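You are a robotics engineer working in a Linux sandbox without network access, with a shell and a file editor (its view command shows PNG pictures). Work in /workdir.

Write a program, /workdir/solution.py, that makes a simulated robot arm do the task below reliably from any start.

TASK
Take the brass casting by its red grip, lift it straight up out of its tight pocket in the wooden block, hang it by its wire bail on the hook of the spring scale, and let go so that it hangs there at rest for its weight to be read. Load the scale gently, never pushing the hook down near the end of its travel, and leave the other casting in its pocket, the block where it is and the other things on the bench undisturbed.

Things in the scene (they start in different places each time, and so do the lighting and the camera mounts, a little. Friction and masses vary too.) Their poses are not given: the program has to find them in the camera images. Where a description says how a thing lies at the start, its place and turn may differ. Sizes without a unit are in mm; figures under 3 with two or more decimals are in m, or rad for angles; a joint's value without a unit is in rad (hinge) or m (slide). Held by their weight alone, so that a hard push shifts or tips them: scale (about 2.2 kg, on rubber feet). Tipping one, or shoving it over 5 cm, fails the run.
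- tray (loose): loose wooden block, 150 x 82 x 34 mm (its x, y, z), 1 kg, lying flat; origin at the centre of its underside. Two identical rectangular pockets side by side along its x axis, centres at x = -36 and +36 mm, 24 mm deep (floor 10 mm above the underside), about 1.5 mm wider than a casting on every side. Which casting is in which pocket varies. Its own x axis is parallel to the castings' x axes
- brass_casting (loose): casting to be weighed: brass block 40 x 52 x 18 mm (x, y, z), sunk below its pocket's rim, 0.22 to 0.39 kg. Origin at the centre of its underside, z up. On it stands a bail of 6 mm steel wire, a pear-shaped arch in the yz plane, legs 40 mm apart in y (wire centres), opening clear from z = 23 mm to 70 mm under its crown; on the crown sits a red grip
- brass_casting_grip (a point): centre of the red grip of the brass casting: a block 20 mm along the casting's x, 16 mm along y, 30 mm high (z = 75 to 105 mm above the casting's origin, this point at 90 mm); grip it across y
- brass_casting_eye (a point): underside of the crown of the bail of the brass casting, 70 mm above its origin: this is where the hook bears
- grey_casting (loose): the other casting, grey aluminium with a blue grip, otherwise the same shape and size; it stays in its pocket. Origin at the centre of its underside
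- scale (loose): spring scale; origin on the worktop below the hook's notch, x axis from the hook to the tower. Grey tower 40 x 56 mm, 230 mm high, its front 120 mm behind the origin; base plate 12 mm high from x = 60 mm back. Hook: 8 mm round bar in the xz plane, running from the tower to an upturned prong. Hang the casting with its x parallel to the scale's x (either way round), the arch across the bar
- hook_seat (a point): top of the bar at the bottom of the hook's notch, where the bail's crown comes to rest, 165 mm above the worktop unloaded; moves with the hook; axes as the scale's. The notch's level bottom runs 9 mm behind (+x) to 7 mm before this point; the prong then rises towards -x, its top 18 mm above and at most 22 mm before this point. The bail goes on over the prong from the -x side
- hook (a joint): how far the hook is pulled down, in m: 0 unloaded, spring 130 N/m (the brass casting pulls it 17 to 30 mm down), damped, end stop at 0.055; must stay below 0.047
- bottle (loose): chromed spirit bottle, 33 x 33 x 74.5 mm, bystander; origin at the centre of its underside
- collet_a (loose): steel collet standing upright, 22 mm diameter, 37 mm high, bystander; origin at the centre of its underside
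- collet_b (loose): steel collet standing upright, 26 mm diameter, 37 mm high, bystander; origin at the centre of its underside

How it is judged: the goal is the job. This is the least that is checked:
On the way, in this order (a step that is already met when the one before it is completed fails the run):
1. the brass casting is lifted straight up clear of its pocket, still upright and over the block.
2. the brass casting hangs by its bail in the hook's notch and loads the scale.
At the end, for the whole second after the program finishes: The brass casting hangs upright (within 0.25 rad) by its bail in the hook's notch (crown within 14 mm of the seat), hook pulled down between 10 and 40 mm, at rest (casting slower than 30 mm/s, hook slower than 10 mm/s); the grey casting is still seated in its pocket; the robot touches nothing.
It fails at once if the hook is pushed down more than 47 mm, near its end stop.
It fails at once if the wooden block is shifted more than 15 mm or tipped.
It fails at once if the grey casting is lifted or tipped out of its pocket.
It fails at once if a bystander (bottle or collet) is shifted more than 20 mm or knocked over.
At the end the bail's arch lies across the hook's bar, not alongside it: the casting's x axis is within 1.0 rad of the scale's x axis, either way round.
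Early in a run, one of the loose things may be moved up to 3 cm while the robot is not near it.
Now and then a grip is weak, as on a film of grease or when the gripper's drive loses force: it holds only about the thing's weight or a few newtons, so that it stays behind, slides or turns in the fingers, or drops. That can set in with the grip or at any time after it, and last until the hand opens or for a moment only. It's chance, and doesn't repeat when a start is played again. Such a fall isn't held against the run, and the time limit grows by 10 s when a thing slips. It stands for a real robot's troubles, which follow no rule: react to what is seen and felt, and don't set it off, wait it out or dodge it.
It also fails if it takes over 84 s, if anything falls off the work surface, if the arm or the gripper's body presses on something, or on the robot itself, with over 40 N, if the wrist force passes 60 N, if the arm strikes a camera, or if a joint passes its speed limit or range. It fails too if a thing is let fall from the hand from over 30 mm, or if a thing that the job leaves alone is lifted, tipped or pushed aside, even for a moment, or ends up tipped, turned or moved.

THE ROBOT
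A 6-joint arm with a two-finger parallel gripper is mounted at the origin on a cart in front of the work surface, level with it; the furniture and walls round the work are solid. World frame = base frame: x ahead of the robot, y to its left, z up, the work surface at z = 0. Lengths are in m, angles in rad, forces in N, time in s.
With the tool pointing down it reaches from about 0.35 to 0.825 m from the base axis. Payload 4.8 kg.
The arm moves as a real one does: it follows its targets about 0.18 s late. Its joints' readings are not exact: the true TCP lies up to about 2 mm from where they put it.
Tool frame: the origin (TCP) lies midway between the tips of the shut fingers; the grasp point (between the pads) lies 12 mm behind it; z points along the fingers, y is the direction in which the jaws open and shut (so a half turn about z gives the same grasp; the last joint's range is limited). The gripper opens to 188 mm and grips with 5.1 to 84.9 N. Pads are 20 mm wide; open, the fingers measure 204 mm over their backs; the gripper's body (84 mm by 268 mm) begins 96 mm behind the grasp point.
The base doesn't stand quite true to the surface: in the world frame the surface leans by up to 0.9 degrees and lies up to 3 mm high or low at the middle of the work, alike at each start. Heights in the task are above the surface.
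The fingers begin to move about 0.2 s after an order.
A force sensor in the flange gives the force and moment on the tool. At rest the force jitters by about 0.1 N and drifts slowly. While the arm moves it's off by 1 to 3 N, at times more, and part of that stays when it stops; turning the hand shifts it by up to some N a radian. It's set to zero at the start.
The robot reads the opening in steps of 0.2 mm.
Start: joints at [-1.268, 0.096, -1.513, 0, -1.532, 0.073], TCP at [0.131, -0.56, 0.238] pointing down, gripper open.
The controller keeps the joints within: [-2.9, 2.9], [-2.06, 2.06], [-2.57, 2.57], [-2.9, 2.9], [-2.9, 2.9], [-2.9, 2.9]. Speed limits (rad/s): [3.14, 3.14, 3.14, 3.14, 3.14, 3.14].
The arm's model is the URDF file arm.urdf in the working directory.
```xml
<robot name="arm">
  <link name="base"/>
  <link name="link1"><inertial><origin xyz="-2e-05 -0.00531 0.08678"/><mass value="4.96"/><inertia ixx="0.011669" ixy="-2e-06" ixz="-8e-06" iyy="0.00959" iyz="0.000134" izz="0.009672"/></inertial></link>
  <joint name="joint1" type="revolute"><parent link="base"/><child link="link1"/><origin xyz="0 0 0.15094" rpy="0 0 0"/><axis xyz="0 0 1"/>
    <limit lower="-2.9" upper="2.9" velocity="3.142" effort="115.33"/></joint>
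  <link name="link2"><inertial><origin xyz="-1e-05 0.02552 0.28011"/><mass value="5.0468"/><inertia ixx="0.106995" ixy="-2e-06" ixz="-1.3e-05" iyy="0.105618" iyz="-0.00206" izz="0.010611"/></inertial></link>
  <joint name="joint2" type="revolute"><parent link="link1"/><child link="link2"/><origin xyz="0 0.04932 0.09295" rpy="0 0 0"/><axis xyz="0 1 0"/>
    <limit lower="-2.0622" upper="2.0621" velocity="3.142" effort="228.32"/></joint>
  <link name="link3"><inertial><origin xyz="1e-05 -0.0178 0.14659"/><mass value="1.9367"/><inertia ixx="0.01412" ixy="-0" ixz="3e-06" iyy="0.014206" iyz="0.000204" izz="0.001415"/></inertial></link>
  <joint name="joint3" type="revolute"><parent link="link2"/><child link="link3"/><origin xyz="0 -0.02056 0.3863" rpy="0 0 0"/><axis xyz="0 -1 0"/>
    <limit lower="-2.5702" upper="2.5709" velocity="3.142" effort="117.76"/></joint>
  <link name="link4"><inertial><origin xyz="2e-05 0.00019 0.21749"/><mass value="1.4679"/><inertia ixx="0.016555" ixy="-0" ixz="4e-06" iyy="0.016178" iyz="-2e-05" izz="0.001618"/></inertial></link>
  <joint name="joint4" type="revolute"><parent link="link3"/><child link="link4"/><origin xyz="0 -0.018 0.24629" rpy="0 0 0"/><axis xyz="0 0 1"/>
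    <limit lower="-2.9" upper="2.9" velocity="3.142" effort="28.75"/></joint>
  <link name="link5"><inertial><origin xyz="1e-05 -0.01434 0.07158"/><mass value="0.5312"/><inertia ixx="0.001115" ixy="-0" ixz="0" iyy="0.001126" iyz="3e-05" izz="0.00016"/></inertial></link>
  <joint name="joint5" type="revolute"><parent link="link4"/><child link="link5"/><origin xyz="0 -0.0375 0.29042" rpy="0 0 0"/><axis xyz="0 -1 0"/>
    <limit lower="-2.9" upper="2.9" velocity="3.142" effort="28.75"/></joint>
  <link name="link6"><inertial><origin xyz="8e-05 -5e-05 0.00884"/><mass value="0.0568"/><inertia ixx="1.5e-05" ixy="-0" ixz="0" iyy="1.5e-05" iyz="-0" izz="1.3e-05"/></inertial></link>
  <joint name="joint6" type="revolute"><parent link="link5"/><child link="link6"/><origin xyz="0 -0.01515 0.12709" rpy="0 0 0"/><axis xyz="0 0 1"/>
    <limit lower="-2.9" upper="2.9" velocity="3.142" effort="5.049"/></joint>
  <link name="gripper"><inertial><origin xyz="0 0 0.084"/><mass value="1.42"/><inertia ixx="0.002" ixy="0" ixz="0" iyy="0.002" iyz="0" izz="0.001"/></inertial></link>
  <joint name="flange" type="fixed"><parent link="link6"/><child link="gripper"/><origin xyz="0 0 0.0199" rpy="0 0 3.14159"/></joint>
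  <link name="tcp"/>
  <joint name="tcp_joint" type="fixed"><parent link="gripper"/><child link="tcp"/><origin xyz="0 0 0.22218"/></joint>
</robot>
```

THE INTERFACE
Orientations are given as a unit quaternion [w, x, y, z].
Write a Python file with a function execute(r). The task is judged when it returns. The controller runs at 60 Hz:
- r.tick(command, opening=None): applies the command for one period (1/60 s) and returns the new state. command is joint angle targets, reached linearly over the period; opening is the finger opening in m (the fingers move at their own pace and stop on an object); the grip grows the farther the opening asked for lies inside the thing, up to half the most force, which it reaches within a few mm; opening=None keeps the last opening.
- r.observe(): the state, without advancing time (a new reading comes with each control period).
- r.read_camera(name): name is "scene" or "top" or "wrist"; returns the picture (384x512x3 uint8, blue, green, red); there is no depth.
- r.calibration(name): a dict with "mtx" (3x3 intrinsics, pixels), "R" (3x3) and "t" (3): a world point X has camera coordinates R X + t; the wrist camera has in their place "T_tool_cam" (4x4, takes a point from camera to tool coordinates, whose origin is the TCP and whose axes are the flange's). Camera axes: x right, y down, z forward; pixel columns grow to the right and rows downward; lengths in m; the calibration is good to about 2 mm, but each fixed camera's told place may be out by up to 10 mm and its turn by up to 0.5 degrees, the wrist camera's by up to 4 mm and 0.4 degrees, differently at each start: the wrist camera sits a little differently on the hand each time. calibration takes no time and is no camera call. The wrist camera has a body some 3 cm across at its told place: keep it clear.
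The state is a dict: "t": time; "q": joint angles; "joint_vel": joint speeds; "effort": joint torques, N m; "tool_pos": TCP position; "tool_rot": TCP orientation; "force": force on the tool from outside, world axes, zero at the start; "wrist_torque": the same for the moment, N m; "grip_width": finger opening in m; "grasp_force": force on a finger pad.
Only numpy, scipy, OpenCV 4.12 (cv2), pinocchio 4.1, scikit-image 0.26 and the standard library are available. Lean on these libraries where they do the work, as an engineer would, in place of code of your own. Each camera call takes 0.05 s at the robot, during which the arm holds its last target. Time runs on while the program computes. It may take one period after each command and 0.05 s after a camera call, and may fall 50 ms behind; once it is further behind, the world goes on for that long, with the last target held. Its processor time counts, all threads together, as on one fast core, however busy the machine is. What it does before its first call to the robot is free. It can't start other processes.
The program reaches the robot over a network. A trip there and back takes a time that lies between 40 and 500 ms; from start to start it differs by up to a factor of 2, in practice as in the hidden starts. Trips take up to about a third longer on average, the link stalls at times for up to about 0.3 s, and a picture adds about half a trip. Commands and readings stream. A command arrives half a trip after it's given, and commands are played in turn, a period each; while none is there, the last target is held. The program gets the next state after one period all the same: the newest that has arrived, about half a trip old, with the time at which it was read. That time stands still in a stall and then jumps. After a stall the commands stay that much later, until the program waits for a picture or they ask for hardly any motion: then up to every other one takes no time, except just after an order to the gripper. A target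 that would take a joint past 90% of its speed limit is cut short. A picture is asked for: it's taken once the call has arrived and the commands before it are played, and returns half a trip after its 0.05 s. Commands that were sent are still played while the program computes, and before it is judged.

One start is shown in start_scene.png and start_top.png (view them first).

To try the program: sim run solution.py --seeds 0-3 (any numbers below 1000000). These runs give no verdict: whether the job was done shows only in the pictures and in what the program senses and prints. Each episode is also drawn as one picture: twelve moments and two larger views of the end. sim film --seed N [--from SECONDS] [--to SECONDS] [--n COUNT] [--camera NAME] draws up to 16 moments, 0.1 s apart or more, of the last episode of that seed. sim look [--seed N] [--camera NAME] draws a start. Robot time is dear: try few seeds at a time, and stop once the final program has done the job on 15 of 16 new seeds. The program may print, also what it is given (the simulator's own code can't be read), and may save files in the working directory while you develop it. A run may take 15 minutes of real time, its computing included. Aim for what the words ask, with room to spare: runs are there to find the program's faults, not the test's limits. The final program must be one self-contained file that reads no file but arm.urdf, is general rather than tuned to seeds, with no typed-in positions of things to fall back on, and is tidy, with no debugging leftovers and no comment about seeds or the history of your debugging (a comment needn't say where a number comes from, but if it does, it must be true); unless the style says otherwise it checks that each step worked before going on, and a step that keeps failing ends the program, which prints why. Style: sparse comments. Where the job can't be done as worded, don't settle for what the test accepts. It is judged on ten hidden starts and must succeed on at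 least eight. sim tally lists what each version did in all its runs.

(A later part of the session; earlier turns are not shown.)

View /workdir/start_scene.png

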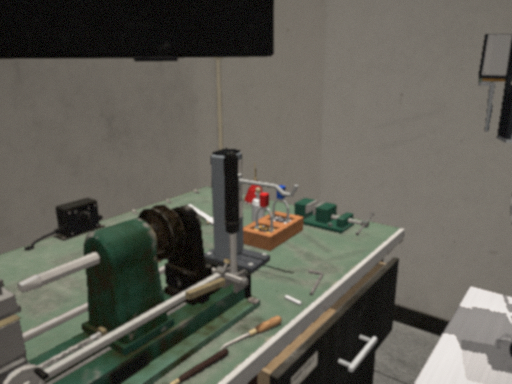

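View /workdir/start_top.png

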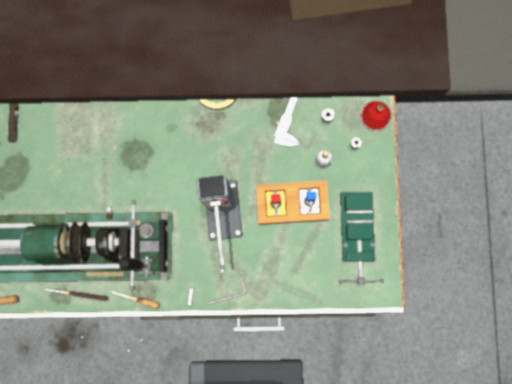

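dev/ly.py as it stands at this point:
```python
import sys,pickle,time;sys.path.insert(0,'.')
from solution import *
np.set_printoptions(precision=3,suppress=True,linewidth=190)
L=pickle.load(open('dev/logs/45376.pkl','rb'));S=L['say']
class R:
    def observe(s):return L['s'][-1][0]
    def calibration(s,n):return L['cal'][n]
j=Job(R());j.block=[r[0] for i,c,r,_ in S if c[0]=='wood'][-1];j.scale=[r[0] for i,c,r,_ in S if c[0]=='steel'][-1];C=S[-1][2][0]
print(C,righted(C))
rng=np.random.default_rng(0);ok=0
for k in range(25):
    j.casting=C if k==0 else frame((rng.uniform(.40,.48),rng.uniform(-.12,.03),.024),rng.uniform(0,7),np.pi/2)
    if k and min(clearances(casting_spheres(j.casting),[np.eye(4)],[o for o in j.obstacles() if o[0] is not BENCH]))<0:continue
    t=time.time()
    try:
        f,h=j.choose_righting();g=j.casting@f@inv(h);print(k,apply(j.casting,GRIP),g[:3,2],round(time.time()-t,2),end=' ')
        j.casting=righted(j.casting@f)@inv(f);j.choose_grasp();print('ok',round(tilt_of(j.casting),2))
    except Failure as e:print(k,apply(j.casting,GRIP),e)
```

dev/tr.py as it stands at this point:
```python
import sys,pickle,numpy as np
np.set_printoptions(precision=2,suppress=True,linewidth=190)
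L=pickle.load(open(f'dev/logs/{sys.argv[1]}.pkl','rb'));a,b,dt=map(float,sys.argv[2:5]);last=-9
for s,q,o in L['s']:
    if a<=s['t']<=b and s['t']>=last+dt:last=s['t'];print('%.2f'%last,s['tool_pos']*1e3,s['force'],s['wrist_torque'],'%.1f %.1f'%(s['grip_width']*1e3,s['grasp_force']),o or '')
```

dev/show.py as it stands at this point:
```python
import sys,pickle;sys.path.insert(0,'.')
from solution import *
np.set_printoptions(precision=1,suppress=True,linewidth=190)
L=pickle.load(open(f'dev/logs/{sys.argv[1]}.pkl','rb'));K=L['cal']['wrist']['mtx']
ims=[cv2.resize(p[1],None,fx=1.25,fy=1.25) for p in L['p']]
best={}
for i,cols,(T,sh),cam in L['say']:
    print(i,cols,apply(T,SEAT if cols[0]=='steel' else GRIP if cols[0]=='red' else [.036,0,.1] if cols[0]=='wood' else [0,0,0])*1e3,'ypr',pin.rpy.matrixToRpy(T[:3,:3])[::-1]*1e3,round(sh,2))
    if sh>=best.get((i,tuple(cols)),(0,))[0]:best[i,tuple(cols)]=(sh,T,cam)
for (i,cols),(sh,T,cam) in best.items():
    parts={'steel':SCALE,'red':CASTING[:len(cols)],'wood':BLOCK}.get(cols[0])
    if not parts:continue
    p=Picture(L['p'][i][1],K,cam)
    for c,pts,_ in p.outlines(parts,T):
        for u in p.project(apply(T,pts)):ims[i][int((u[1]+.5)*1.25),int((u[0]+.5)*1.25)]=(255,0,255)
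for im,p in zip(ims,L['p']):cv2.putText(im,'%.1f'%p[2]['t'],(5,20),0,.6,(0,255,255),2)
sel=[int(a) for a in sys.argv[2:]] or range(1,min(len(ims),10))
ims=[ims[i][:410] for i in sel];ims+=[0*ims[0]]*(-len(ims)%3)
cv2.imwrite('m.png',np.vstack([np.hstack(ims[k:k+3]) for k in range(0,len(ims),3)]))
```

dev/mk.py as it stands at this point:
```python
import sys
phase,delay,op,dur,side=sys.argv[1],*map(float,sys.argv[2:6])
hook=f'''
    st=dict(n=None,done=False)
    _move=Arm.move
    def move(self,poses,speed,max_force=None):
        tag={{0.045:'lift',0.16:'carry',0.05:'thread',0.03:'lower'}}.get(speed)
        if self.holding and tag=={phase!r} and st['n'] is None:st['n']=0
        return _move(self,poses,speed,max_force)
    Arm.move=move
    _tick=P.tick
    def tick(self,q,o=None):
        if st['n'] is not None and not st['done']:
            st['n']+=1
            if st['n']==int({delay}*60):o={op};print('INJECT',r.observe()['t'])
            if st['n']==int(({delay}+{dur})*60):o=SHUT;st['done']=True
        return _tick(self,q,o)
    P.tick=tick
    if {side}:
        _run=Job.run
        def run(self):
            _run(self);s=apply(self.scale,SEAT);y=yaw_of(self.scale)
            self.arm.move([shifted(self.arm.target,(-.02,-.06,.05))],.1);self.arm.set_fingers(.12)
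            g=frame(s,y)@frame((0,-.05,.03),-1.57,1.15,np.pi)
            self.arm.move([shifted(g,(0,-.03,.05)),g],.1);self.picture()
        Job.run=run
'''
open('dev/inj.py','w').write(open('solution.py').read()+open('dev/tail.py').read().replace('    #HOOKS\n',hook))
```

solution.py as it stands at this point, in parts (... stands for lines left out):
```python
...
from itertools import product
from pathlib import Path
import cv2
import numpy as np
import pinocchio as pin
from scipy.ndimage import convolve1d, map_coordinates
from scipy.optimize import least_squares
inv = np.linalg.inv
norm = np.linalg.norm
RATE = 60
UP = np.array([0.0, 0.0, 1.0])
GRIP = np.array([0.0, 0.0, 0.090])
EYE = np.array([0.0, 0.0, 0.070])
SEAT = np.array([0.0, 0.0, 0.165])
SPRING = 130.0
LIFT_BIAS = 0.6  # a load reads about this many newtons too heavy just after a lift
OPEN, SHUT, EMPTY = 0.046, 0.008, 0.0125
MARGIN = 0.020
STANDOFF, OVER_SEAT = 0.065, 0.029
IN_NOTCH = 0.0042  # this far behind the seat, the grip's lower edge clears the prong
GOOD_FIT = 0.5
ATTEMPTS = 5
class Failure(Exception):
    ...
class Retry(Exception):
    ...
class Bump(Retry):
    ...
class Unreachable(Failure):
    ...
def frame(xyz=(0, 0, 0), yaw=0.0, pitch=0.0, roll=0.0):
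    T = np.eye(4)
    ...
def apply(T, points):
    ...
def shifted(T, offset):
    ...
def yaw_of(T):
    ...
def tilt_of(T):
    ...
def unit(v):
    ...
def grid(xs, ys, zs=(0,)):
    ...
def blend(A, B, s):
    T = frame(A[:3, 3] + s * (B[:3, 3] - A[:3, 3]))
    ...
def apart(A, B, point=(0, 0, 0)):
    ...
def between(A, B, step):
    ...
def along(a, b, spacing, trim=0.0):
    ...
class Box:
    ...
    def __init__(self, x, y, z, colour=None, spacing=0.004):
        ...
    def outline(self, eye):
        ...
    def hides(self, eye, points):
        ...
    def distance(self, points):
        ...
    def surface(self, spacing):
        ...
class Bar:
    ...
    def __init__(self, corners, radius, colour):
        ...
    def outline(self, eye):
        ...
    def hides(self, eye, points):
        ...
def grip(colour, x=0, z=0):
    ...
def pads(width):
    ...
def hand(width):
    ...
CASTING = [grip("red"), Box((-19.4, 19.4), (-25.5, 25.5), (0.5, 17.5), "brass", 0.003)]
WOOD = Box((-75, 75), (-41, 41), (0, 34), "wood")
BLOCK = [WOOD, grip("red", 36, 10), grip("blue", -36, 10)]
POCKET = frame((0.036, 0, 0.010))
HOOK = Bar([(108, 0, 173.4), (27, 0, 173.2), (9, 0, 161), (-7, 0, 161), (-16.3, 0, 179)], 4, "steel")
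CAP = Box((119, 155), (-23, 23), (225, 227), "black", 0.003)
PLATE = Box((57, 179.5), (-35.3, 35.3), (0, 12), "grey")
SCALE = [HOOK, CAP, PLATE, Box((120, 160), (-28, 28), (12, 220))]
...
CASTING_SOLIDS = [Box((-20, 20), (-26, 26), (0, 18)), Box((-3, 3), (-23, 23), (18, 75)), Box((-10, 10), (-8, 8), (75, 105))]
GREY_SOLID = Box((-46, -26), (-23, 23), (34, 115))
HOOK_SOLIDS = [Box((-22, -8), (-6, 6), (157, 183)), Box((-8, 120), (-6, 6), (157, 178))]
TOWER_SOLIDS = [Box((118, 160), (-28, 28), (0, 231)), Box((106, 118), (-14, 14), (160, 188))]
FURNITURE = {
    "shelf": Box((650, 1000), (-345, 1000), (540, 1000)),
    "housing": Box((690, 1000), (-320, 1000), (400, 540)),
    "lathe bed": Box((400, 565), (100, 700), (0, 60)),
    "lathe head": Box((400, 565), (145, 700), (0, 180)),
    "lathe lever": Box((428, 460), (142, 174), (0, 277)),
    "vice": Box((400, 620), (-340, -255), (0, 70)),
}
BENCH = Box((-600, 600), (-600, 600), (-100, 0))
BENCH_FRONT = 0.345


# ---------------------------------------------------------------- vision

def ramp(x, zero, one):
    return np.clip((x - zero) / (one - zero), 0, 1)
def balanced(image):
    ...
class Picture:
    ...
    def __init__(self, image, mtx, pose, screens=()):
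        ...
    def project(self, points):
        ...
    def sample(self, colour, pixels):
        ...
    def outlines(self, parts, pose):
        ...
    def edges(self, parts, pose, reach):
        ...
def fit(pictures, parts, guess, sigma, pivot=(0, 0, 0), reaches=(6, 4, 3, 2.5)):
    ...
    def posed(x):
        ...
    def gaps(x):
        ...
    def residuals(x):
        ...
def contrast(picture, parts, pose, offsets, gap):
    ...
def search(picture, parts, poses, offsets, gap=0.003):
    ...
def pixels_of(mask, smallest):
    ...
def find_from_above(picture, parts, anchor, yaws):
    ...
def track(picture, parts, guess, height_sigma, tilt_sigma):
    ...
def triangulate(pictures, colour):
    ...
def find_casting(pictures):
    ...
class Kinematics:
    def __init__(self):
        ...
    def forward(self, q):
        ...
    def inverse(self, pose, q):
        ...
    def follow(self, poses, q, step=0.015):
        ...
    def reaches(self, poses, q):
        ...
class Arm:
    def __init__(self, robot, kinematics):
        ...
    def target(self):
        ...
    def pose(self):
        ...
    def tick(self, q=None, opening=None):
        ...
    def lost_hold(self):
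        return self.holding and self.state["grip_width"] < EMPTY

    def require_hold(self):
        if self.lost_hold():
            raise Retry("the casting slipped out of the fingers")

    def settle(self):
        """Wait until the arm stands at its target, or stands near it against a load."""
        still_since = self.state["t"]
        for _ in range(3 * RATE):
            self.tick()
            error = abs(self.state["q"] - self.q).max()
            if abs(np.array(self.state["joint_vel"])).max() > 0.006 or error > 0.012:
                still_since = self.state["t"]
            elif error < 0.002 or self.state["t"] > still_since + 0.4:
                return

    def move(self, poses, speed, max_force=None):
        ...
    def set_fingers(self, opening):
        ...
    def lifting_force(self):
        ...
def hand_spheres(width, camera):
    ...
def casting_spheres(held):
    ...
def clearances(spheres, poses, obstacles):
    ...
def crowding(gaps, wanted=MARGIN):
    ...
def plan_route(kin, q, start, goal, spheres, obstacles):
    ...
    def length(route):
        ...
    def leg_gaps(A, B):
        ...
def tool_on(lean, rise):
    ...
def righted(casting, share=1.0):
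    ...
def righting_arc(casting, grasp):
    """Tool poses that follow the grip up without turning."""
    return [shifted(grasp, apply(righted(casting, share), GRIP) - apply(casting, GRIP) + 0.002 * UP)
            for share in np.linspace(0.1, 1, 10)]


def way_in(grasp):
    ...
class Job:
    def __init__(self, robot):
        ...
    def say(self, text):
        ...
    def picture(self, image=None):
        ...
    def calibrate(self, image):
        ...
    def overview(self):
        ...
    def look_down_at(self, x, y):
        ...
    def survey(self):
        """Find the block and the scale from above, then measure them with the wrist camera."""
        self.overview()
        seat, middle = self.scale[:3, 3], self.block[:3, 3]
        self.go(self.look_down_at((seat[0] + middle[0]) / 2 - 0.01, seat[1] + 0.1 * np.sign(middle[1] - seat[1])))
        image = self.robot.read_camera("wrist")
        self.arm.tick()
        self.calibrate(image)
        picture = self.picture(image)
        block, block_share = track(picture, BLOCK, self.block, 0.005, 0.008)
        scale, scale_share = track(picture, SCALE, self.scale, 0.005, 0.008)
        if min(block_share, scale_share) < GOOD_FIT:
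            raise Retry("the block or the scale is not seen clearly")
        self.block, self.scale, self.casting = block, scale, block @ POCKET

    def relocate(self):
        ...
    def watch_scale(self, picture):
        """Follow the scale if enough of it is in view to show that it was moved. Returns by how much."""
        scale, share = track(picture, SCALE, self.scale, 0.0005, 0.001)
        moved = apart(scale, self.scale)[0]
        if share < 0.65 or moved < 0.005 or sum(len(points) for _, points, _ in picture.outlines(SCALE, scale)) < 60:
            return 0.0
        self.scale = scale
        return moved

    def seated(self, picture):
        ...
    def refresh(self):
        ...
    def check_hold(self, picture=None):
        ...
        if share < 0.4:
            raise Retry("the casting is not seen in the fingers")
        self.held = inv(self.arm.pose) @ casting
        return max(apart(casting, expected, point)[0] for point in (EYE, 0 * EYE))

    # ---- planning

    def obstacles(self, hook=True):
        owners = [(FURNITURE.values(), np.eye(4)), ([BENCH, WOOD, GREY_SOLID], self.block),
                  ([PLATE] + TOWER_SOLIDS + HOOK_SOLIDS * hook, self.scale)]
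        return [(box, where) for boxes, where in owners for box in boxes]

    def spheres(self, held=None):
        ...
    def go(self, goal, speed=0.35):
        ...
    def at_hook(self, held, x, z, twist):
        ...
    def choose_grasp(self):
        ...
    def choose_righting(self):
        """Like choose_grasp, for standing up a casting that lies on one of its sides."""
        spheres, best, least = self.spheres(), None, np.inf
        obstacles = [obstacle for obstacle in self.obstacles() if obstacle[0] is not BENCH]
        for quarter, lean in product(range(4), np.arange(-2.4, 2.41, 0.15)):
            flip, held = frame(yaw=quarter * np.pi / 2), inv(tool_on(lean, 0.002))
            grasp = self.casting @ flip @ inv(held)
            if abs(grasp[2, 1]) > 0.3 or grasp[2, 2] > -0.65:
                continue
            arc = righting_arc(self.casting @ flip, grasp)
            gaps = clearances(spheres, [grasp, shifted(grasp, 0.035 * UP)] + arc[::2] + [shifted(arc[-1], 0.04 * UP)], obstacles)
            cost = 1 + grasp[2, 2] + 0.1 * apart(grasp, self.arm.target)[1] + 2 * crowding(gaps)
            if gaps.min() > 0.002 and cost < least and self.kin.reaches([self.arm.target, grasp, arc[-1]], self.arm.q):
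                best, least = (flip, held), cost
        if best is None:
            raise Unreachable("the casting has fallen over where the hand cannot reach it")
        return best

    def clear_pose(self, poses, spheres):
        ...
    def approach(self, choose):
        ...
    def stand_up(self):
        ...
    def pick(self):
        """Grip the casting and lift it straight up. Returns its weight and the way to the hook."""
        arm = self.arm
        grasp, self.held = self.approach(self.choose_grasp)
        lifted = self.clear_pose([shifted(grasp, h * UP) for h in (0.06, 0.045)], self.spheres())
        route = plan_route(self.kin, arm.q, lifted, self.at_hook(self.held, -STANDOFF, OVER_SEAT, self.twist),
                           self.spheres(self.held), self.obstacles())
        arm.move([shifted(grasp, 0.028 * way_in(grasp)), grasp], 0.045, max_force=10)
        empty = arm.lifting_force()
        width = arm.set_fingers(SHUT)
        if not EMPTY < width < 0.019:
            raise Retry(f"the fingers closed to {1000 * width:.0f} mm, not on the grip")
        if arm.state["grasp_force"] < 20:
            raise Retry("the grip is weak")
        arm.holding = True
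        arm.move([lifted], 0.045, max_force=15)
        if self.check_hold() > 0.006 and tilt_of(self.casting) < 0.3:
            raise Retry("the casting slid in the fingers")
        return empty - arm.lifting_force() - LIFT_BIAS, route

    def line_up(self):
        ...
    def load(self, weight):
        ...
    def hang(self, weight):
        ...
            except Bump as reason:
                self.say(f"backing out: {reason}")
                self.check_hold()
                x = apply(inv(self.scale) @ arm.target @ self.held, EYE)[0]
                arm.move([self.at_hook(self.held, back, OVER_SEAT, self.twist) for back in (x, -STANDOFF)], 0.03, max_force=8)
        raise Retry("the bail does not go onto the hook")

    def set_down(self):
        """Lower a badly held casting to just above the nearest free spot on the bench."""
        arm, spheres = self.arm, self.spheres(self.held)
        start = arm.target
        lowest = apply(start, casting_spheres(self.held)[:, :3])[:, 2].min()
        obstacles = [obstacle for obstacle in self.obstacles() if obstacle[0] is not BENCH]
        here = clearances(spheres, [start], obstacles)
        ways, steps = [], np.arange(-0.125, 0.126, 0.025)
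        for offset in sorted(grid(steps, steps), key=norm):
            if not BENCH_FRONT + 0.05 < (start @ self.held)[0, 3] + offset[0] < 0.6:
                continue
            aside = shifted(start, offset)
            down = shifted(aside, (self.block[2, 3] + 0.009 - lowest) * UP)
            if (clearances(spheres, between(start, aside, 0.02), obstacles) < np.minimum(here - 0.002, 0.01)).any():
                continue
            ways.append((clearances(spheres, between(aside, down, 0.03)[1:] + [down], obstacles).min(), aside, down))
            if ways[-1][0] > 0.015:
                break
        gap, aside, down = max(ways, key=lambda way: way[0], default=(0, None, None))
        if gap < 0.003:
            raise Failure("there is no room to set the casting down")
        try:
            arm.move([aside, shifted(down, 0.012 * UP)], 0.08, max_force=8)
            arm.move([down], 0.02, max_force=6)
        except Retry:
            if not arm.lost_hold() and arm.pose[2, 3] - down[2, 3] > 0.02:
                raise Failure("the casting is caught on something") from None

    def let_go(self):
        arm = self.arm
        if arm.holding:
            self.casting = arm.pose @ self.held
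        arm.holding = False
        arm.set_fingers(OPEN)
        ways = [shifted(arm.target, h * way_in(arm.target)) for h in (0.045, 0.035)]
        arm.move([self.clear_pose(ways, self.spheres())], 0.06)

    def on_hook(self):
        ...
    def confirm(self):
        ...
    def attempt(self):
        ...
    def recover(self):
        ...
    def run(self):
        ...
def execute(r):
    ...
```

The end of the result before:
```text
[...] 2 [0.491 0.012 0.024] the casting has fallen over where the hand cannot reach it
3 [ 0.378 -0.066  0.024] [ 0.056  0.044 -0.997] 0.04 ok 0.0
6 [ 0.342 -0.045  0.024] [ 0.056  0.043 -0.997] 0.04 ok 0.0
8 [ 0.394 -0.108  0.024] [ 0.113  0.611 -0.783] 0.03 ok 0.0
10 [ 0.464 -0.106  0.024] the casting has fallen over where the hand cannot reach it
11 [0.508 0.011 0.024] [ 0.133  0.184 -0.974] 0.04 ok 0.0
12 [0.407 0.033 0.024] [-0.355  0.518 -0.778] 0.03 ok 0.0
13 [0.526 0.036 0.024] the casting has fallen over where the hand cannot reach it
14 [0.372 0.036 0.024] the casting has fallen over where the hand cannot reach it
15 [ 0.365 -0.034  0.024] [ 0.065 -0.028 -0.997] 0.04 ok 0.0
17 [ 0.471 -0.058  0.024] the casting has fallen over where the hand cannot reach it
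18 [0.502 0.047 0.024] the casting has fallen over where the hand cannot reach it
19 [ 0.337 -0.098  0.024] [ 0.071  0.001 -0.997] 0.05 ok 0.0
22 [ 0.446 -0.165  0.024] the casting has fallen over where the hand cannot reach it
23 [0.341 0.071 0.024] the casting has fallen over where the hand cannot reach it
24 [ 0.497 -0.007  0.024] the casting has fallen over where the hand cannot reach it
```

```bash
cd /workdir; cat >> dev/ly.py <<'E'
names=list(FURNITURE)+['wood','grey','plate','tower','carr','prong','bar']
rng=np.random.default_rng(0)
for k in range(25):
    j.casting=C if k==0 else frame((rng.uniform(.40,.48),rng.uniform(-.12,.03),.024),rng.uniform(0,7),np.pi/2)
    if k not in(0,2,10,13,14,17,18,22,23,24):continue
    ob=[o for o in j.obstacles() if o[0] is not BENCH];r=[]
    for n in(10,6):
      res=[]
      for q,lean in product(range(4),np.arange(-2.6,2.61,.15)):
        f=frame(yaw=q*np.pi/2);g=j.casting@f@tool_on(lean,.002)
        if abs(g[2,1])>.3 or g[2,2]>-.5:continue
        arc=righting_arc(j.casting@f,g)[:n];gp=clearances(j.spheres(),[g,shifted(g,.035*UP)]+arc,ob)
        if j.kin.reaches([j.arm.target,g,arc[-1]],j.arm.q):res.append((round(gp.min()*1e3),names[gp.argmin()],round(g[2,2],2)))
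      r.append(sorted(res)[::-1][:2])
    print(k,r)
E
OMP_NUM_THREADS=1 python3 dev/ly.py | tail -10
```

```text
0 [[(-2, 'bar', np.float64(-0.99)), (-4, 'bar', np.float64(-0.72))], [(1, 'bar', np.float64(-0.61)), (-2, 'bar', np.float64(-0.99))]]
2 [[(-1, 'lathe lever', np.float64(-0.95)), (-1, 'lathe head', np.float64(-0.98))], [(-1, 'lathe lever', np.float64(-0.95)), (-1, 'lathe head', np.float64(-0.98))]]
10 [[(-9, 'wood', np.float64(-1.0)), (-10, 'wood', np.float64(-0.99))], [(-9, 'wood', np.float64(-1.0)), (-10, 'wood', np.float64(-0.99))]]
13 [[(-20, 'lathe head', np.float64(-0.95)), (-24, 'lathe head', np.float64(-0.98))], [(-14, 'lathe head', np.float64(-0.84)), (-16, 'lathe head', np.float64(-0.89))]]
14 [[(-2, 'grey', np.float64(-0.71)), (-3, 'prong', np.float64(-0.75))], [(11, 'grey', np.float64(-0.6)), (0, 'prong', np.float64(-0.71))]]
17 [[(-1, 'bar', np.float64(-0.99)), (-2, 'bar', np.float64(-0.91))], [(4, 'wood', np.float64(-0.96)), (0, 'grey', np.float64(-0.91))]]
18 [[(-20, 'lathe head', np.float64(-0.91)), (-24, 'lathe head', np.float64(-0.95))], [(-14, 'lathe head', np.float64(-0.84)), (-18, 'lathe head', np.float64(-0.89))]]
22 [[(-4, 'wood', np.float64(-0.75)), (-4, 'wood', np.float64(-0.84))], [(-2, 'wood', np.float64(-0.71)), (-4, 'wood', np.float64(-0.75))]]
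23 [[(-6, 'bar', np.float64(-0.6)), (-8, 'lathe head', np.float64(-0.64))], [(-6, 'bar', np.float64(-0.6)), (-8, 'lathe head', np.float64(-0.64))]]
24 [[(-5, 'wood', np.float64(-0.96)), (-5, 'wood', np.float64(-0.99))], [(-5, 'wood', np.float64(-0.96)), (-5, 'wood', np.float64(-0.99))]]
```

```bash
cd /workdir; python3 - <<'E'
v=open('solution.py').read()
v=v.replace('''"""Tool poses that follow the grip up without turning."""''','''"""Tool poses that follow the grip up, without turning, to where the casting tips back onto its base."""''').replace("np.linspace(0.1, 1, 10)","np.linspace(0.1, 0.7, 7)").replace("grasp[2, 2] > -0.65:","grasp[2, 2] > -0.55:")
open('solution.py','w').write(v)
E
python3 dev/mk.py carry 0.45 0.022 0.35 0; sim run dev/inj.py --seeds 16-17
```

```text
seed 16: ran (49.93 s, 2.01 s of it while the program computed)
  peaks (forces smoothed over 0.04 s; joint_speed as a share of its limit): {'wrist_N': 4.9, 'joint_speed': 0.51}
  printed:
     16.8 s  trying again: the casting slipped out of the fingers
    INJECT 36.2917
     38.3 s  trying again: the casting slipped out of the fingers
    stopped: the casting has fallen over where the hand cannot reach it
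    dev/logs/27360.pkl
seed 17: ran (66.77 s, 2.8 s of it while the program computed)
  peaks (forces smoothed over 0.04 s; joint_speed as a share of its limit): {'wrist_N': 5.32, 'joint_speed': 0.52}
  printed:
    INJECT 17.9083
     20.2 s  trying again: the casting slipped out of the fingers
     50.0 s  correcting: casting shifted 1 mm in the fingers, hook 6 mm
     59.3 s  the hook carries 3.4 N of about 3.4 N
     65.1 s  done: at rest 4 mm from the seat, 24 mm down, tilt 0.01
    dev/logs/56256.pkl
seed 16 drawn, picture: /workdir/pics/film_21_16.png
seed 17 drawn, picture: /workdir/pics/film_21_17.png
2 run
```

```bash
cd /workdir; python3 dev/tr.py 27360 13.5 17 0.12; python3 dev/show.py 27360 4 9 10 >/dev/null; cp m.png m2.png; python3 dev/show.py 56256 5 6 7 8 9 10 11 12 13; python3 dev/tr.py 56256 33 39 0.2; python3 -c "
import cv2,numpy as np
cv2.imwrite('m.png',np.vstack([cv2.imread('m2.png'),cv2.imread('m.png')]))"
```

View /workdir/m.png

```text
13.51 [573.42 -92.68  93.01] [2.83 6.59 0.18] [ 0.28 -0.16  0.13] 46.1 0.0 
13.64 [573.52 -92.69  92.63] [2.9  6.57 0.63] [ 0.29 -0.15  0.13] 46.1 0.0 
13.78 [573.53 -92.69  92.54] [2.92 6.64 0.45] [ 0.28 -0.14  0.11] 46.1 0.0 
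13.90 [573.51 -92.69  92.49] [2.93 6.51 0.44] [ 0.29 -0.15  0.12] 46.1 0.0 0.008
14.03 [573.5  -92.68  92.47] [2.92 6.5  0.61] [ 0.29 -0.14  0.12] 46.1 0.0 0.008
14.17 [573.49 -92.69  92.45] [3.25 6.65 0.44] [ 0.28 -0.14  0.12] 46.1 0.0 0.008
14.30 [573.49 -92.69  92.44] [3.04 6.74 0.39] [ 0.29 -0.15  0.12] 46.1 0.0 0.008
14.43 [573.49 -92.68  92.44] [2.85 6.28 0.67] [ 0.28 -0.15  0.12] 39.2 0.0 0.008
14.56 [573.51 -92.7   92.44] [3.32 6.65 0.67] [ 0.28 -0.15  0.13] 15.7 42.5 0.008
14.68 [573.51 -92.69  92.44] [2.95 6.7  0.36] [ 0.27 -0.14  0.12] 15.7 42.4 0.008
14.82 [573.49 -92.69  92.44] [2.98 6.66 0.62] [ 0.3  -0.12  0.12] 16.0 7.2 
14.94 [573.49 -92.68  92.44] [2.89 6.58 0.64] [ 0.3  -0.13  0.12] 16.0 6.6 
15.07 [573.49 -92.68  92.44] [2.79 6.37 0.7 ] [ 0.29 -0.13  0.12] 16.0 6.6 
15.19 [573.49 -92.68  92.44] [2.99 6.72 0.52] [ 0.3  -0.12  0.11] 16.0 6.6 
15.32 [573.49 -92.68  92.44] [3.02 6.53 0.75] [ 0.3  -0.13  0.11] 16.0 6.6 
15.45 [573.18 -92.67  92.48] [ 4.23  6.12 -0.15] [ 0.24 -0.36  0.12] 16.0 6.6 
15.58 [571.37 -92.99  94.75] [ 3.52  5.78 -1.17] [ 0.08 -0.43  0.11] 16.0 6.6 
15.72 [571.82 -92.73 102.16] [ 2.3   6.85 -0.45] [ 0.33 -0.11  0.1 ] 16.0 6.6 
15.85 [571.85 -92.71 109.14] [ 2.1   7.31 -1.12] [ 0.37 -0.09  0.11] 16.0 6.6 
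15.97 [571.96 -92.75 115.58] [ 2.47  6.73 -0.46] [ 0.33 -0.1   0.11] 14.6 0.1 
16.11 [572.82 -92.88 122.22] [ 3.09  6.66 -0.36] [ 0.29 -0.13  0.11] 8.4 0.0 
16.23 [573.12 -92.89 127.91] [ 2.66  6.49 -0.24] [ 0.31 -0.13  0.11] 8.0 0.0 
16.36 [573.29 -92.88 133.54] [ 2.9   6.46 -0.26] [ 0.32 -0.14  0.12] 8.0 0.0 
16.48 [573.39 -92.89 139.17] [ 2.82  6.97 -0.24] [ 0.33 -0.12  0.11] 8.0 0.0 
16.62 [573.55 -92.92 144.42] [2.55 6.42 0.33] [ 0.3  -0.12  0.11] 8.0 0.0 
16.74 [573.52 -92.91 146.55] [2.57 6.56 0.  ] [ 0.3  -0.12  0.11] 8.0 0.0 
16.87 [573.41 -92.89 146.96] [ 2.69  6.45 -0.  ] [ 0.29 -0.12  0.11] 8.0 0.0 0.046
17.00 [573.41 -92.89 147.08] [ 2.62  6.49 -0.15] [ 0.3  -0.12  0.12] 8.0 0.0 0.046
1 ['pad', 'pad'] [ 0.9 -0.8 -2.7] ypr [ 3.8  0.4 -1.4] 0.96
1 ['wood', 'red', 'blue'] [ 443.1 -161.1  101.8] ypr [-2154.4     1.5    -0.9] 1.0
1 ['wood', 'red', 'blue'] [ 443.4 -161.3  101.9] ypr [-2151.2     1.5    -1.7] 1.0
1 ['steel', 'black', 'grey', None] [577.6 -21.6 163.8] ypr [3.9 5.4 3.6] 0.94
1 ['steel', 'black', 'grey', None] [577.7 -21.6 163.8] ypr [3.8 5.5 3.7] 0.94
2 ['steel', 'black', 'grey', None] [579.2 -21.6 163.8] ypr [5.8 5.4 3.6] 0.41
2 ['steel', 'black', 'grey', None] [579.3 -39.2 163.8] ypr [8.3 5.4 3.6] 1.0
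2 ['wood', 'red', 'blue'] [ 444.  -161.7  102.8] ypr [-2151.6     2.2    -6.4] 1.0
2 ['wood', 'red', 'blue'] [ 444.  -161.7  102.8] ypr [-2151.6     2.2    -6.4] 1.0
2 ['red'] [ 444.  -161.9  102.8] ypr [-2151.6     2.2    -6.4] 1.0
3 ['steel', 'black', 'grey', None] [577.6 -21.6 163.8] ypr [3.9 5.4 3.6] 0.0
3 ['steel', 'black', 'grey', None] [580.7 -35.6 163.8] ypr [-31.1   5.5   3.4] 0.55
3 ['wood', 'red', 'blue'] [ 444.4 -161.5  102.8] ypr [-2150.9     2.4    -9.6] 1.0
3 ['wood', 'red', 'blue'] [ 444.4 -161.5  102.8] ypr [-2150.9     2.4    -9.6] 1.0
3 ['red'] [ 444.4 -161.5  102.8] ypr [-2150.9     2.4    -9.6] 1.0
4 ['red', 'brass'] [ 444.6 -161.2  162.2] ypr [991.6  -1.4   8.7] 0.93
5 ['wood', 'blue'] [ 443.4 -162.1  102.7] ypr [-2158.4     2.1    -9.9] 0.92
5 ['wood', 'blue'] [ 443.4 -162.1  102.7] ypr [-2158.4     2.1    -9.9] 0.92
5 ['steel', 'black', 'grey', None] [579.  -19.5 163.8] ypr [4.9 5.4 3.6] 0.05
5 ['steel', 'black', 'grey', None] [578.9 -40.7 163.9] ypr [10.1  5.3  3.8] 0.92
5 ['red'] [ 443.4 -162.1  102.7] ypr [-2158.4     2.1    -9.9] 0.0
6 ['wood', 'blue'] [ 443.3 -161.3  102.9] ypr [-2157.2     1.9   -10.1] 0.97
6 ['wood', 'blue'] [ 443.3 -161.3  102.9] ypr [-2157.2     1.9   -10.1] 0.97
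6 ['steel', 'black', 'grey', None] [578.8 -39.1 163.9] ypr [3.1 5.5 3.7] 0.79
6 ['steel', 'black', 'grey', None] [578.8 -39.1 163.9] ypr [3.1 5.5 3.7] 0.79
6 ['red'] [ 443.3 -161.3  102.9] ypr [-2157.2     1.9   -10.1] 0.0
7 ['wood', 'blue'] [ 443.2 -162.2  102.7] ypr [-2158.2     2.    -10.1] 0.98
7 ['wood', 'blue'] [ 443.2 -162.2  102.7] ypr [-2158.2     2.    -10.1] 0.98
7 ['steel', 'black', 'grey', None] [579.4 -40.3 163.9] ypr [7.1 5.3 3.8] 0.81
7 ['steel', 'black', 'grey', None] [579.4 -40.3 163.9] ypr [7.2 5.3 3.8] 0.81
7 ['red'] [ 443.2 -162.2  102.7] ypr [-2158.2     2.    -10.1] 0.0
7 ['red', 'brass'] [ 413.9 -204.2   90.6] ypr [-2112.1   759.3    24.8] 0.84
7 ['red', 'brass'] [ 413.9 -204.1   90.8] ypr [-2078.8   757.1    52.3] 0.84
7 ['red', 'brass'] [ 411.7 -200.9   96.7] ypr [-1087.1   524.7   685.2] 0.43
7 ['red', 'brass'] [ 413.3 -201.9   93. ] ypr [-492.7  -19.1  866.6] 0.46
7 ['red', 'brass'] [ 413.5 -201.1   96.6] ypr [-341.7 -303.6  853.2] 0.39
7 ['red', 'brass'] [ 413.8 -204.2   90.7] ypr [1023.4 -759.4  -20.4] 0.84
7 ['red', 'brass'] [ 414.3 -203.2   91.6] ypr [-2133.2  1030.7     5.8] 0.6
7 ['red', 'brass'] [ 414.4 -203.3   91.2] ypr [-2074.1  1029.4    53.6] 0.61
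7 ['red', 'brass'] [ 413.3 -201.    93. ] ypr [-540.6   60.1 1115.4] 0.42
7 ['red', 'brass'] [ 413.3 -201.    93. ] ypr [-537.8   51.4 1110.7] 0.43
7 ['red', 'brass'] [ 413.  -201.2   94.8] ypr [-235.1 -427.1  896.4] 0.36
7 ['red', 'brass'] [ 414.3 -203.1   92. ] ypr [  985.  -1030.     12.3] 0.6
7 ['red', 'brass'] [ 414.4 -203.    92. ] ypr [-2137.9  1015.4     3.4] 0.59
7 ['red', 'brass'] [ 413.9 -204.2   90.7] ypr [-2079.9   759.2    51.4] 0.85
7 ['red', 'brass'] [ 412.2 -201.2   95.6] ypr [-1107.8   508.2   823.8] 0.41
7 ['red', 'brass'] [ 413.3 -202.    92.9] ypr [-493.   -18.4  869.6] 0.46
7 ['red', 'brass'] [ 413.4 -201.2   96.4] ypr [-332.5 -311.3  858. ] 0.37
7 ['red', 'brass'] [ 413.8 -204.3   90.6] ypr [1023.4 -761.4  -20. ] 0.84
7 ['red', 'brass'] [ 413.9 -204.    90.9] ypr [-2111.5   754.3    25.9] 0.85
7 ['red', 'brass'] [ 413.9 -204.    91.1] ypr [-2092.9   752.5    39.8] 0.84
7 ['red', 'brass'] [ 411.8 -200.4   95. ] ypr [-924.7  346.7  742.2] 0.39
7 ['red', 'brass'] [ 413.4 -201.7   93.3] ypr [-490.8  -22.7  856.7] 0.46
7 ['red', 'brass'] [ 413.6 -201.5   95.6] ypr [-335.6 -287.1  759.5] 0.44
7 ['red', 'brass'] [ 413.9 -204.    91. ] ypr [1022.2 -754.4  -20.2] 0.85
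8 ['steel', 'black', 'grey', None] [580.3 -34.9 163.9] ypr [1.9 5.6 3.8] 0.92
8 ['steel', 'black', 'grey', None] [580.3 -34.8 163.9] ypr [1.8 5.6 3.8] 0.92
8 ['red', 'brass'] [ 413.7 -202.5   91.2] ypr [-2134.6   758.8     7.4] 1.0
9 ['steel', 'black', 'grey', None] [580.2 -33.6 163.9] ypr [-0.6  5.7  3.7] 0.9
9 ['steel', 'black', 'grey', None] [580.3 -33.5 163.9] ypr [-1.8  5.7  3.7] 0.9
9 ['red', 'brass'] [ 414.  -202.6   91.6] ypr [-2159.7   759.7   -13.2] 0.9
10 ['red', 'brass'] [ 414.  -202.6  151. ] ypr [ 980.6 -754.3   13.3] 0.94
11 ['red', 'brass'] [515.1 -34.9 212. ] ypr [ 1.7 -0.4 -0.9] 0.93
11 ['steel', 'black', 'grey', None] [577.6 -40.3 164.3] ypr [6.4 5.  5. ] 0.92
11 ['steel', 'black', 'grey', None] [577.6 -40.3 164.3] ypr [6.4 5.  4.9] 0.92
12 ['red', 'brass'] [513.  -40.7 214.1] ypr [ 6.7 -1.6  0.1] 0.93
12 ['steel', 'black', 'grey', None] [577.5 -39.8 164.7] ypr [8.  5.  5.4] 0.95
12 ['steel', 'black', 'grey', None] [577.5 -39.8 164.7] ypr [8.1 5.  5.4] 0.95
13 ['red', 'brass'] [581.7 -39.6 174.4] ypr [ 8.4  0.5 -0.1] 0.89
14 ['red', 'brass'] [582.1 -39.4 162.9] ypr [ 5.1 10.8  3.9] 0.9
15 ['red', 'brass'] [581.9 -39.4 161.6] ypr [4.3 9.7 3.9] 0.9
16 ['red', 'brass'] [581.8 -39.4 161.1] ypr [4.5 9.3 3.8] 0.9
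17 ['red', 'brass'] [581.8 -39.3 160.9] ypr [4.8 9.1 3.7] 0.9
18 ['red', 'brass'] [581.8 -39.3 160.7] ypr [4.4 8.8 3.7] 0.89
33.01 [389.68 -58.93 260.  ] [-1.54 -2.53 -0.42] [ 0.1   0.32 -0.  ] 99.9 0.0 0.046
33.22 [389.68 -58.94 260.  ] [-1.41 -2.26 -0.14] [ 0.1   0.34 -0.  ] 51.8 0.0 0.046
33.42 [389.67 -58.93 260.  ] [-1.34 -2.26 -0.11] [0.1  0.33 0.  ] 46.1 0.0 
33.67 [389.68 -58.93 260.  ] [-1.43 -2.45 -0.35] [0.1  0.32 0.01] 46.1 0.0 
33.88 [389.67 -58.95 260.  ] [-1.37 -1.85 -0.6 ] [0.14 0.32 0.02] 46.1 0.0 
34.08 [388.55 -61.53 258.54] [-1.24 -1.24 -0.24] [0.13 0.33 0.02] 46.1 0.0 
34.28 [389.65 -70.28 253.01] [-1.47 -1.44  0.05] [ 0.07  0.35 -0.  ] 46.1 0.0 
34.49 [391.93 -86.45 246.67] [-1.48 -2.32 -0.62] [-0.07  0.45 -0.02] 46.1 0.0 
34.70 [ 395.21 -103.97  237.55] [-0.97 -0.71 -0.29] [-0.04  0.42  0.01] 46.1 0.0 
34.91 [ 397.79 -122.74  226.19] [-1.61 -3.15 -0.72] [-0.24  0.55 -0.  ] 46.1 0.0 
35.11 [ 402.57 -143.38  217.74] [-0.36 -2.11 -0.2 ] [-0.37  0.58  0.01] 46.1 0.0 
35.37 [ 411.3  -178.69  204.97] [-0.69 -2.17 -1.24] [-0.61  0.57 -0.02] 46.1 0.0 
35.58 [ 413.35 -198.26  196.47] [ 0.3  -3.02 -1.44] [-0.8   0.59 -0.06] 46.1 0.0 
35.79 [ 415.67 -200.13  197.63] [ 0.07 -2.71 -1.22] [-0.73  0.56 -0.03] 46.1 0.0 
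36.00 [ 416.83 -199.61  199.21] [-0.26 -3.12 -1.42] [-0.72  0.58 -0.02] 46.1 0.0 
36.20 [ 417.74 -198.23  199.7 ] [-0.16 -3.01 -1.73] [-0.72  0.57 -0.03] 46.1 0.0 
37.00 [ 418.32 -197.19  199.99] [-0.49 -2.67 -1.58] [-0.72  0.57 -0.03] 46.1 0.0 
37.21 [ 418.32 -197.19  200.  ] [-0.29 -2.43 -1.31] [-0.73  0.57 -0.03] 46.1 0.0 
37.42 [ 418.32 -197.19  200.  ] [-0.34 -2.7  -1.32] [-0.73  0.57 -0.04] 46.1 0.0 
37.62 [ 418.32 -197.19  200.  ] [-0.23 -2.75 -1.24] [-0.73  0.57 -0.03] 46.1 0.0 
37.83 [ 418.3  -197.15  199.64] [-0.14 -2.61 -0.84] [-0.72  0.57 -0.  ] 46.1 0.0 
38.03 [ 419.65 -198.12  185.56] [-0.06 -2.43 -0.48] [-0.71  0.55 -0.  ] 46.1 0.0 
38.23 [ 419.56 -196.53  151.44] [ 0.34 -2.91 -0.59] [-0.78  0.57 -0.03] 46.1 0.0 
38.43 [ 418.39 -195.47  126.66] [-0.16 -2.44 -2.23] [-0.79  0.61  0.  ] 46.1 0.0 
38.64 [ 418.29 -195.5   121.21] [ 0.16 -2.66 -1.2 ] [-0.76  0.58 -0.  ] 46.1 0.0 
Traceback (most recent call last):
  File "/workdir/dev/show.py", line 18, in <module>
    ims=[ims[i][:410] for i in sel];ims+=[0*ims[0]]*(-len(ims)%3)
         ~~~^^^
IndexError: list index out of range
Traceback (most recent call last):
  File "<string>", line 3, in <module>
    cv2.imwrite('m.png',np.vstack([cv2.imread('m2.png'),cv2.imread('m.png')]))
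                        ~~~~~~~~~^^^^^^^^^^^^^^^^^^^^^^^^^^^^^^^^^^^^^^^^^^^^
ValueError: all the input array dimensions except for the concatenation axis must match exactly, but along dimension 1, the array at index 0 has size 1980 and the array at index 1 has size 1920
```

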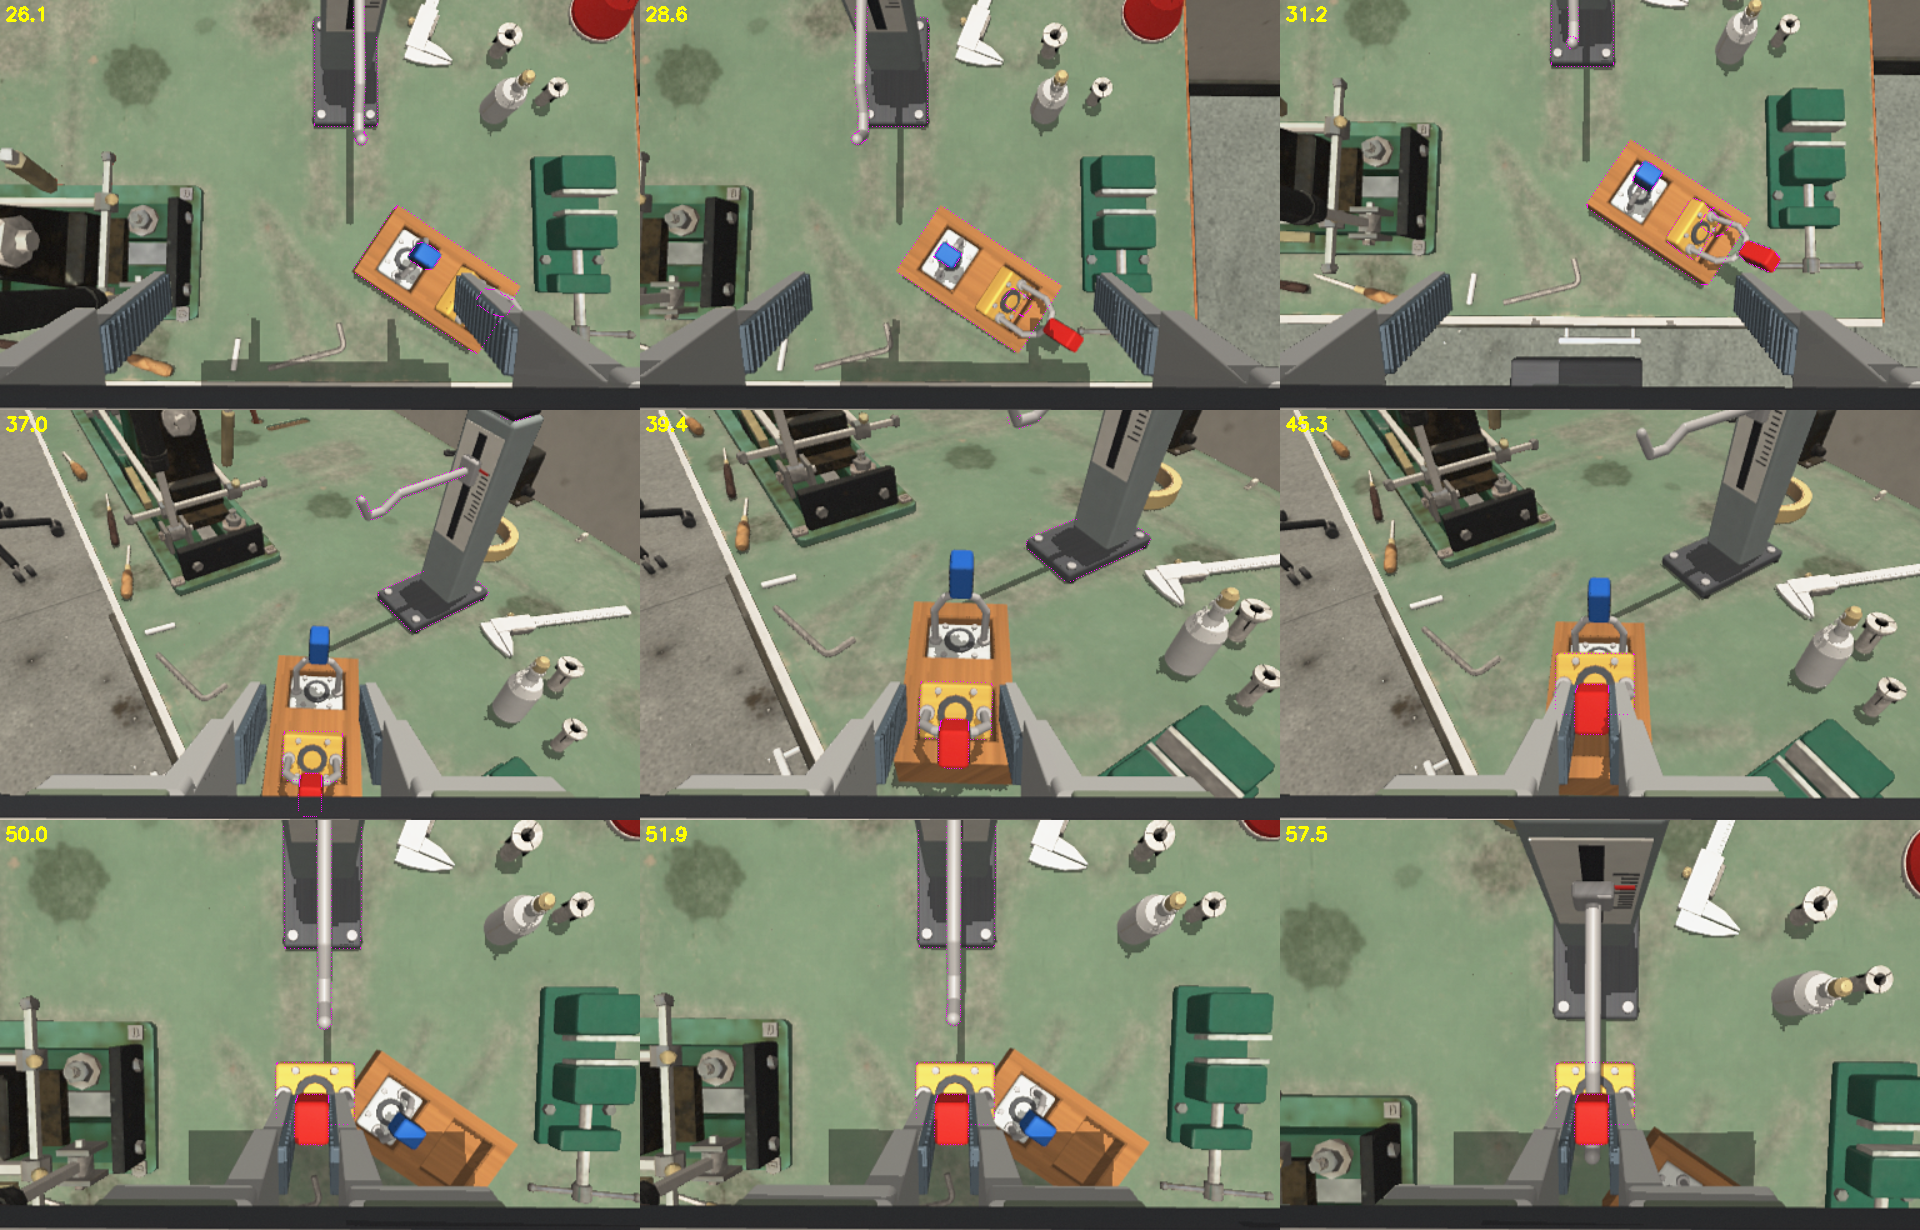

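```bash
cd /workdir; python3 - <<'E'
v=open('solution.py').read()
i=v.index("    def set_down(");j=v.index("    def let_go(")
v=v[:i]+'''    def free_spot(self):
        """Tool poses over the nearest free spot on the bench, and with the held casting just short of it."""
        start, spheres = self.arm.target, self.spheres(self.held)
        lowest = apply(start, casting_spheres(self.held)[:, :3])[:, 2].min()
        obstacles = self.obstacles(bench=False)
        wanted = np.minimum(clearances(spheres, [start], obstacles) - 0.002, 0.01)
        spots, steps = [], np.arange(-0.125, 0.126, 0.025)
        for offset in sorted(grid(steps, steps), key=norm):
            over = shifted(start, offset)
            down = shifted(over, (self.block[2, 3] + 0.009 - lowest) * UP)
            if not FREE_X[0] < (over @ self.held)[0, 3] < FREE_X[1]:
                continue
            if (clearances(spheres, between(start, over, 0.02), obstacles) < wanted).any():
                continue
            spots.append((clearances(spheres, between(over, down, 0.025), obstacles).min(), over, down))
            if spots[-1][0] > 0.015:
                break
        gap, over, down = max(spots, key=lambda spot: spot[0], default=(0, None, None))
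        if gap < 0.003:
            raise Failure("there is no room to set the casting down")
        return over, down

    def set_down(self):
        """Lower a badly held casting back where it came from, if it is still square over it, or else to the bench."""
        arm = self.arm
        casting = arm.pose @ self.held
        lift = casting[:3, 3] - self.casting[:3, 3]
        if norm(lift[:2]) < 0.002 and max(tilt_of(casting), tilt_of(self.casting)) < 0.05:
            over, down = arm.target, shifted(arm.target, min(0.01 - lift[2], 0) * UP)
        else:
            over, down = self.free_spot()
        try:
            arm.move([over, shifted(down, min(0.02, over[2, 3] - down[2, 3]) * UP)], 0.07, max_force=8)
            arm.move([down], 0.012, max_force=6)
        except Retry:
            if not arm.lost_hold() and arm.pose[2, 3] - down[2, 3] > 0.022:
                raise Failure("the casting is caught on something") from None

'''+v[j:]
v=v.replace("BENCH_FRONT = 0.345","FREE_X = (0.395, 0.6)  # between the bench's front edge and the bystanders at the back")
v=v.replace("def obstacles(self, hook=True):","def obstacles(self, hook=True, bench=True):").replace("([BENCH, WOOD, GREY_SOLID], self.block)","([WOOD, GREY_SOLID] + [BENCH] * bench, self.block)")
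v=v.replace("        obstacles = [obstacle for obstacle in self.obstacles() if obstacle[0] is not BENCH]\n","        obstacles = self.obstacles(bench=False)\n")
v=v.replace("moved < 0.005 or sum(","moved < 0.008 or sum(")
v=v.replace("track(picture, SCALE, self.scale, 0.005, 0.008)","track(picture, SCALE, shifted(self.scale, block[2, 3] * UP), 0.003, 0.008)")
v=v.replace('''        if arm.state["grasp_force"] < 20:
            raise Retry("the grip is weak")
        arm.holding = True''','''        arm.require_firm_grip()
        arm.holding = True''').replace('''            raise Retry("the casting slid in the fingers")
''','''            raise Retry("the casting slid in the fingers")
        arm.require_firm_grip()
''')
v=v.replace('''    def settle(''','''    def require_firm_grip(self):
        if self.state["grasp_force"] < 25:
            raise Retry("the grip is weak")

    def settle(''')
open('solution.py','w').write(v)
hook='''
    _pick=Job.pick;st=[]
    def pick(self):
        w,rt=_pick(self)
        if st:return w,rt
        st.append(1);a=self.arm;e=frame((-.02,0,0))
        c=frame((.43,-.03,.008),1.5);t=c@e@frame(pitch=-1.1)@inv(e)
        up=shifted(c@inv(self.held),.05*UP)
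        a.move(plan_route(self.kin,a.q,a.target,up,self.spheres(self.held),self.obstacles()),.16)
        a.move([shifted(t@inv(self.held),.04*UP),t@inv(self.held)],.08,max_force=15)
        self.let_go();a.move([shifted(a.target,.1*UP)],.2)
        raise Retry('TEST toppled')
    Job.pick=pick
'''
open('dev/inj.py','w').write(v+open('dev/tail.py').read().replace('    #HOOKS\n',hook))
E
sim run dev/inj.py --seeds 7; python3 dev/mk.py lift 1.1 0.0165 0.05 0; sim run dev/inj.py --seeds 19
```

```text
seed 7: ran (64.12 s, 2.14 s of it while the program computed)
  peaks (forces smoothed over 0.04 s; joint_speed as a share of its limit): {'wrist_N': 4.94, 'joint_speed': 0.52}
  printed:
     26.6 s  trying again: TEST toppled
     57.9 s  the hook carries 3.2 N of about 3.2 N
     62.5 s  done: at rest 5 mm from the seat, 20 mm down, tilt 0.02
    dev/logs/63616.pkl
seed 7 drawn, picture: /workdir/pics/film_22_7.png
1 run
seed 19: ran (61.13 s, 1.66 s of it while the program computed)
  peaks (forces smoothed over 0.04 s; joint_speed as a share of its limit): {'wrist_N': 5.85, 'joint_speed': 0.5}
  printed:
    INJECT 16.475
     18.5 s  trying again: the casting slid in the fingers
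     53.9 s  the hook carries 3.3 N of about 3.0 N
     59.4 s  done: at rest 5 mm from the seat, 23 mm down, tilt 0.01
    dev/logs/22016.pkl
seed 19 drawn, picture: /workdir/pics/film_23_19.png
1 run
```

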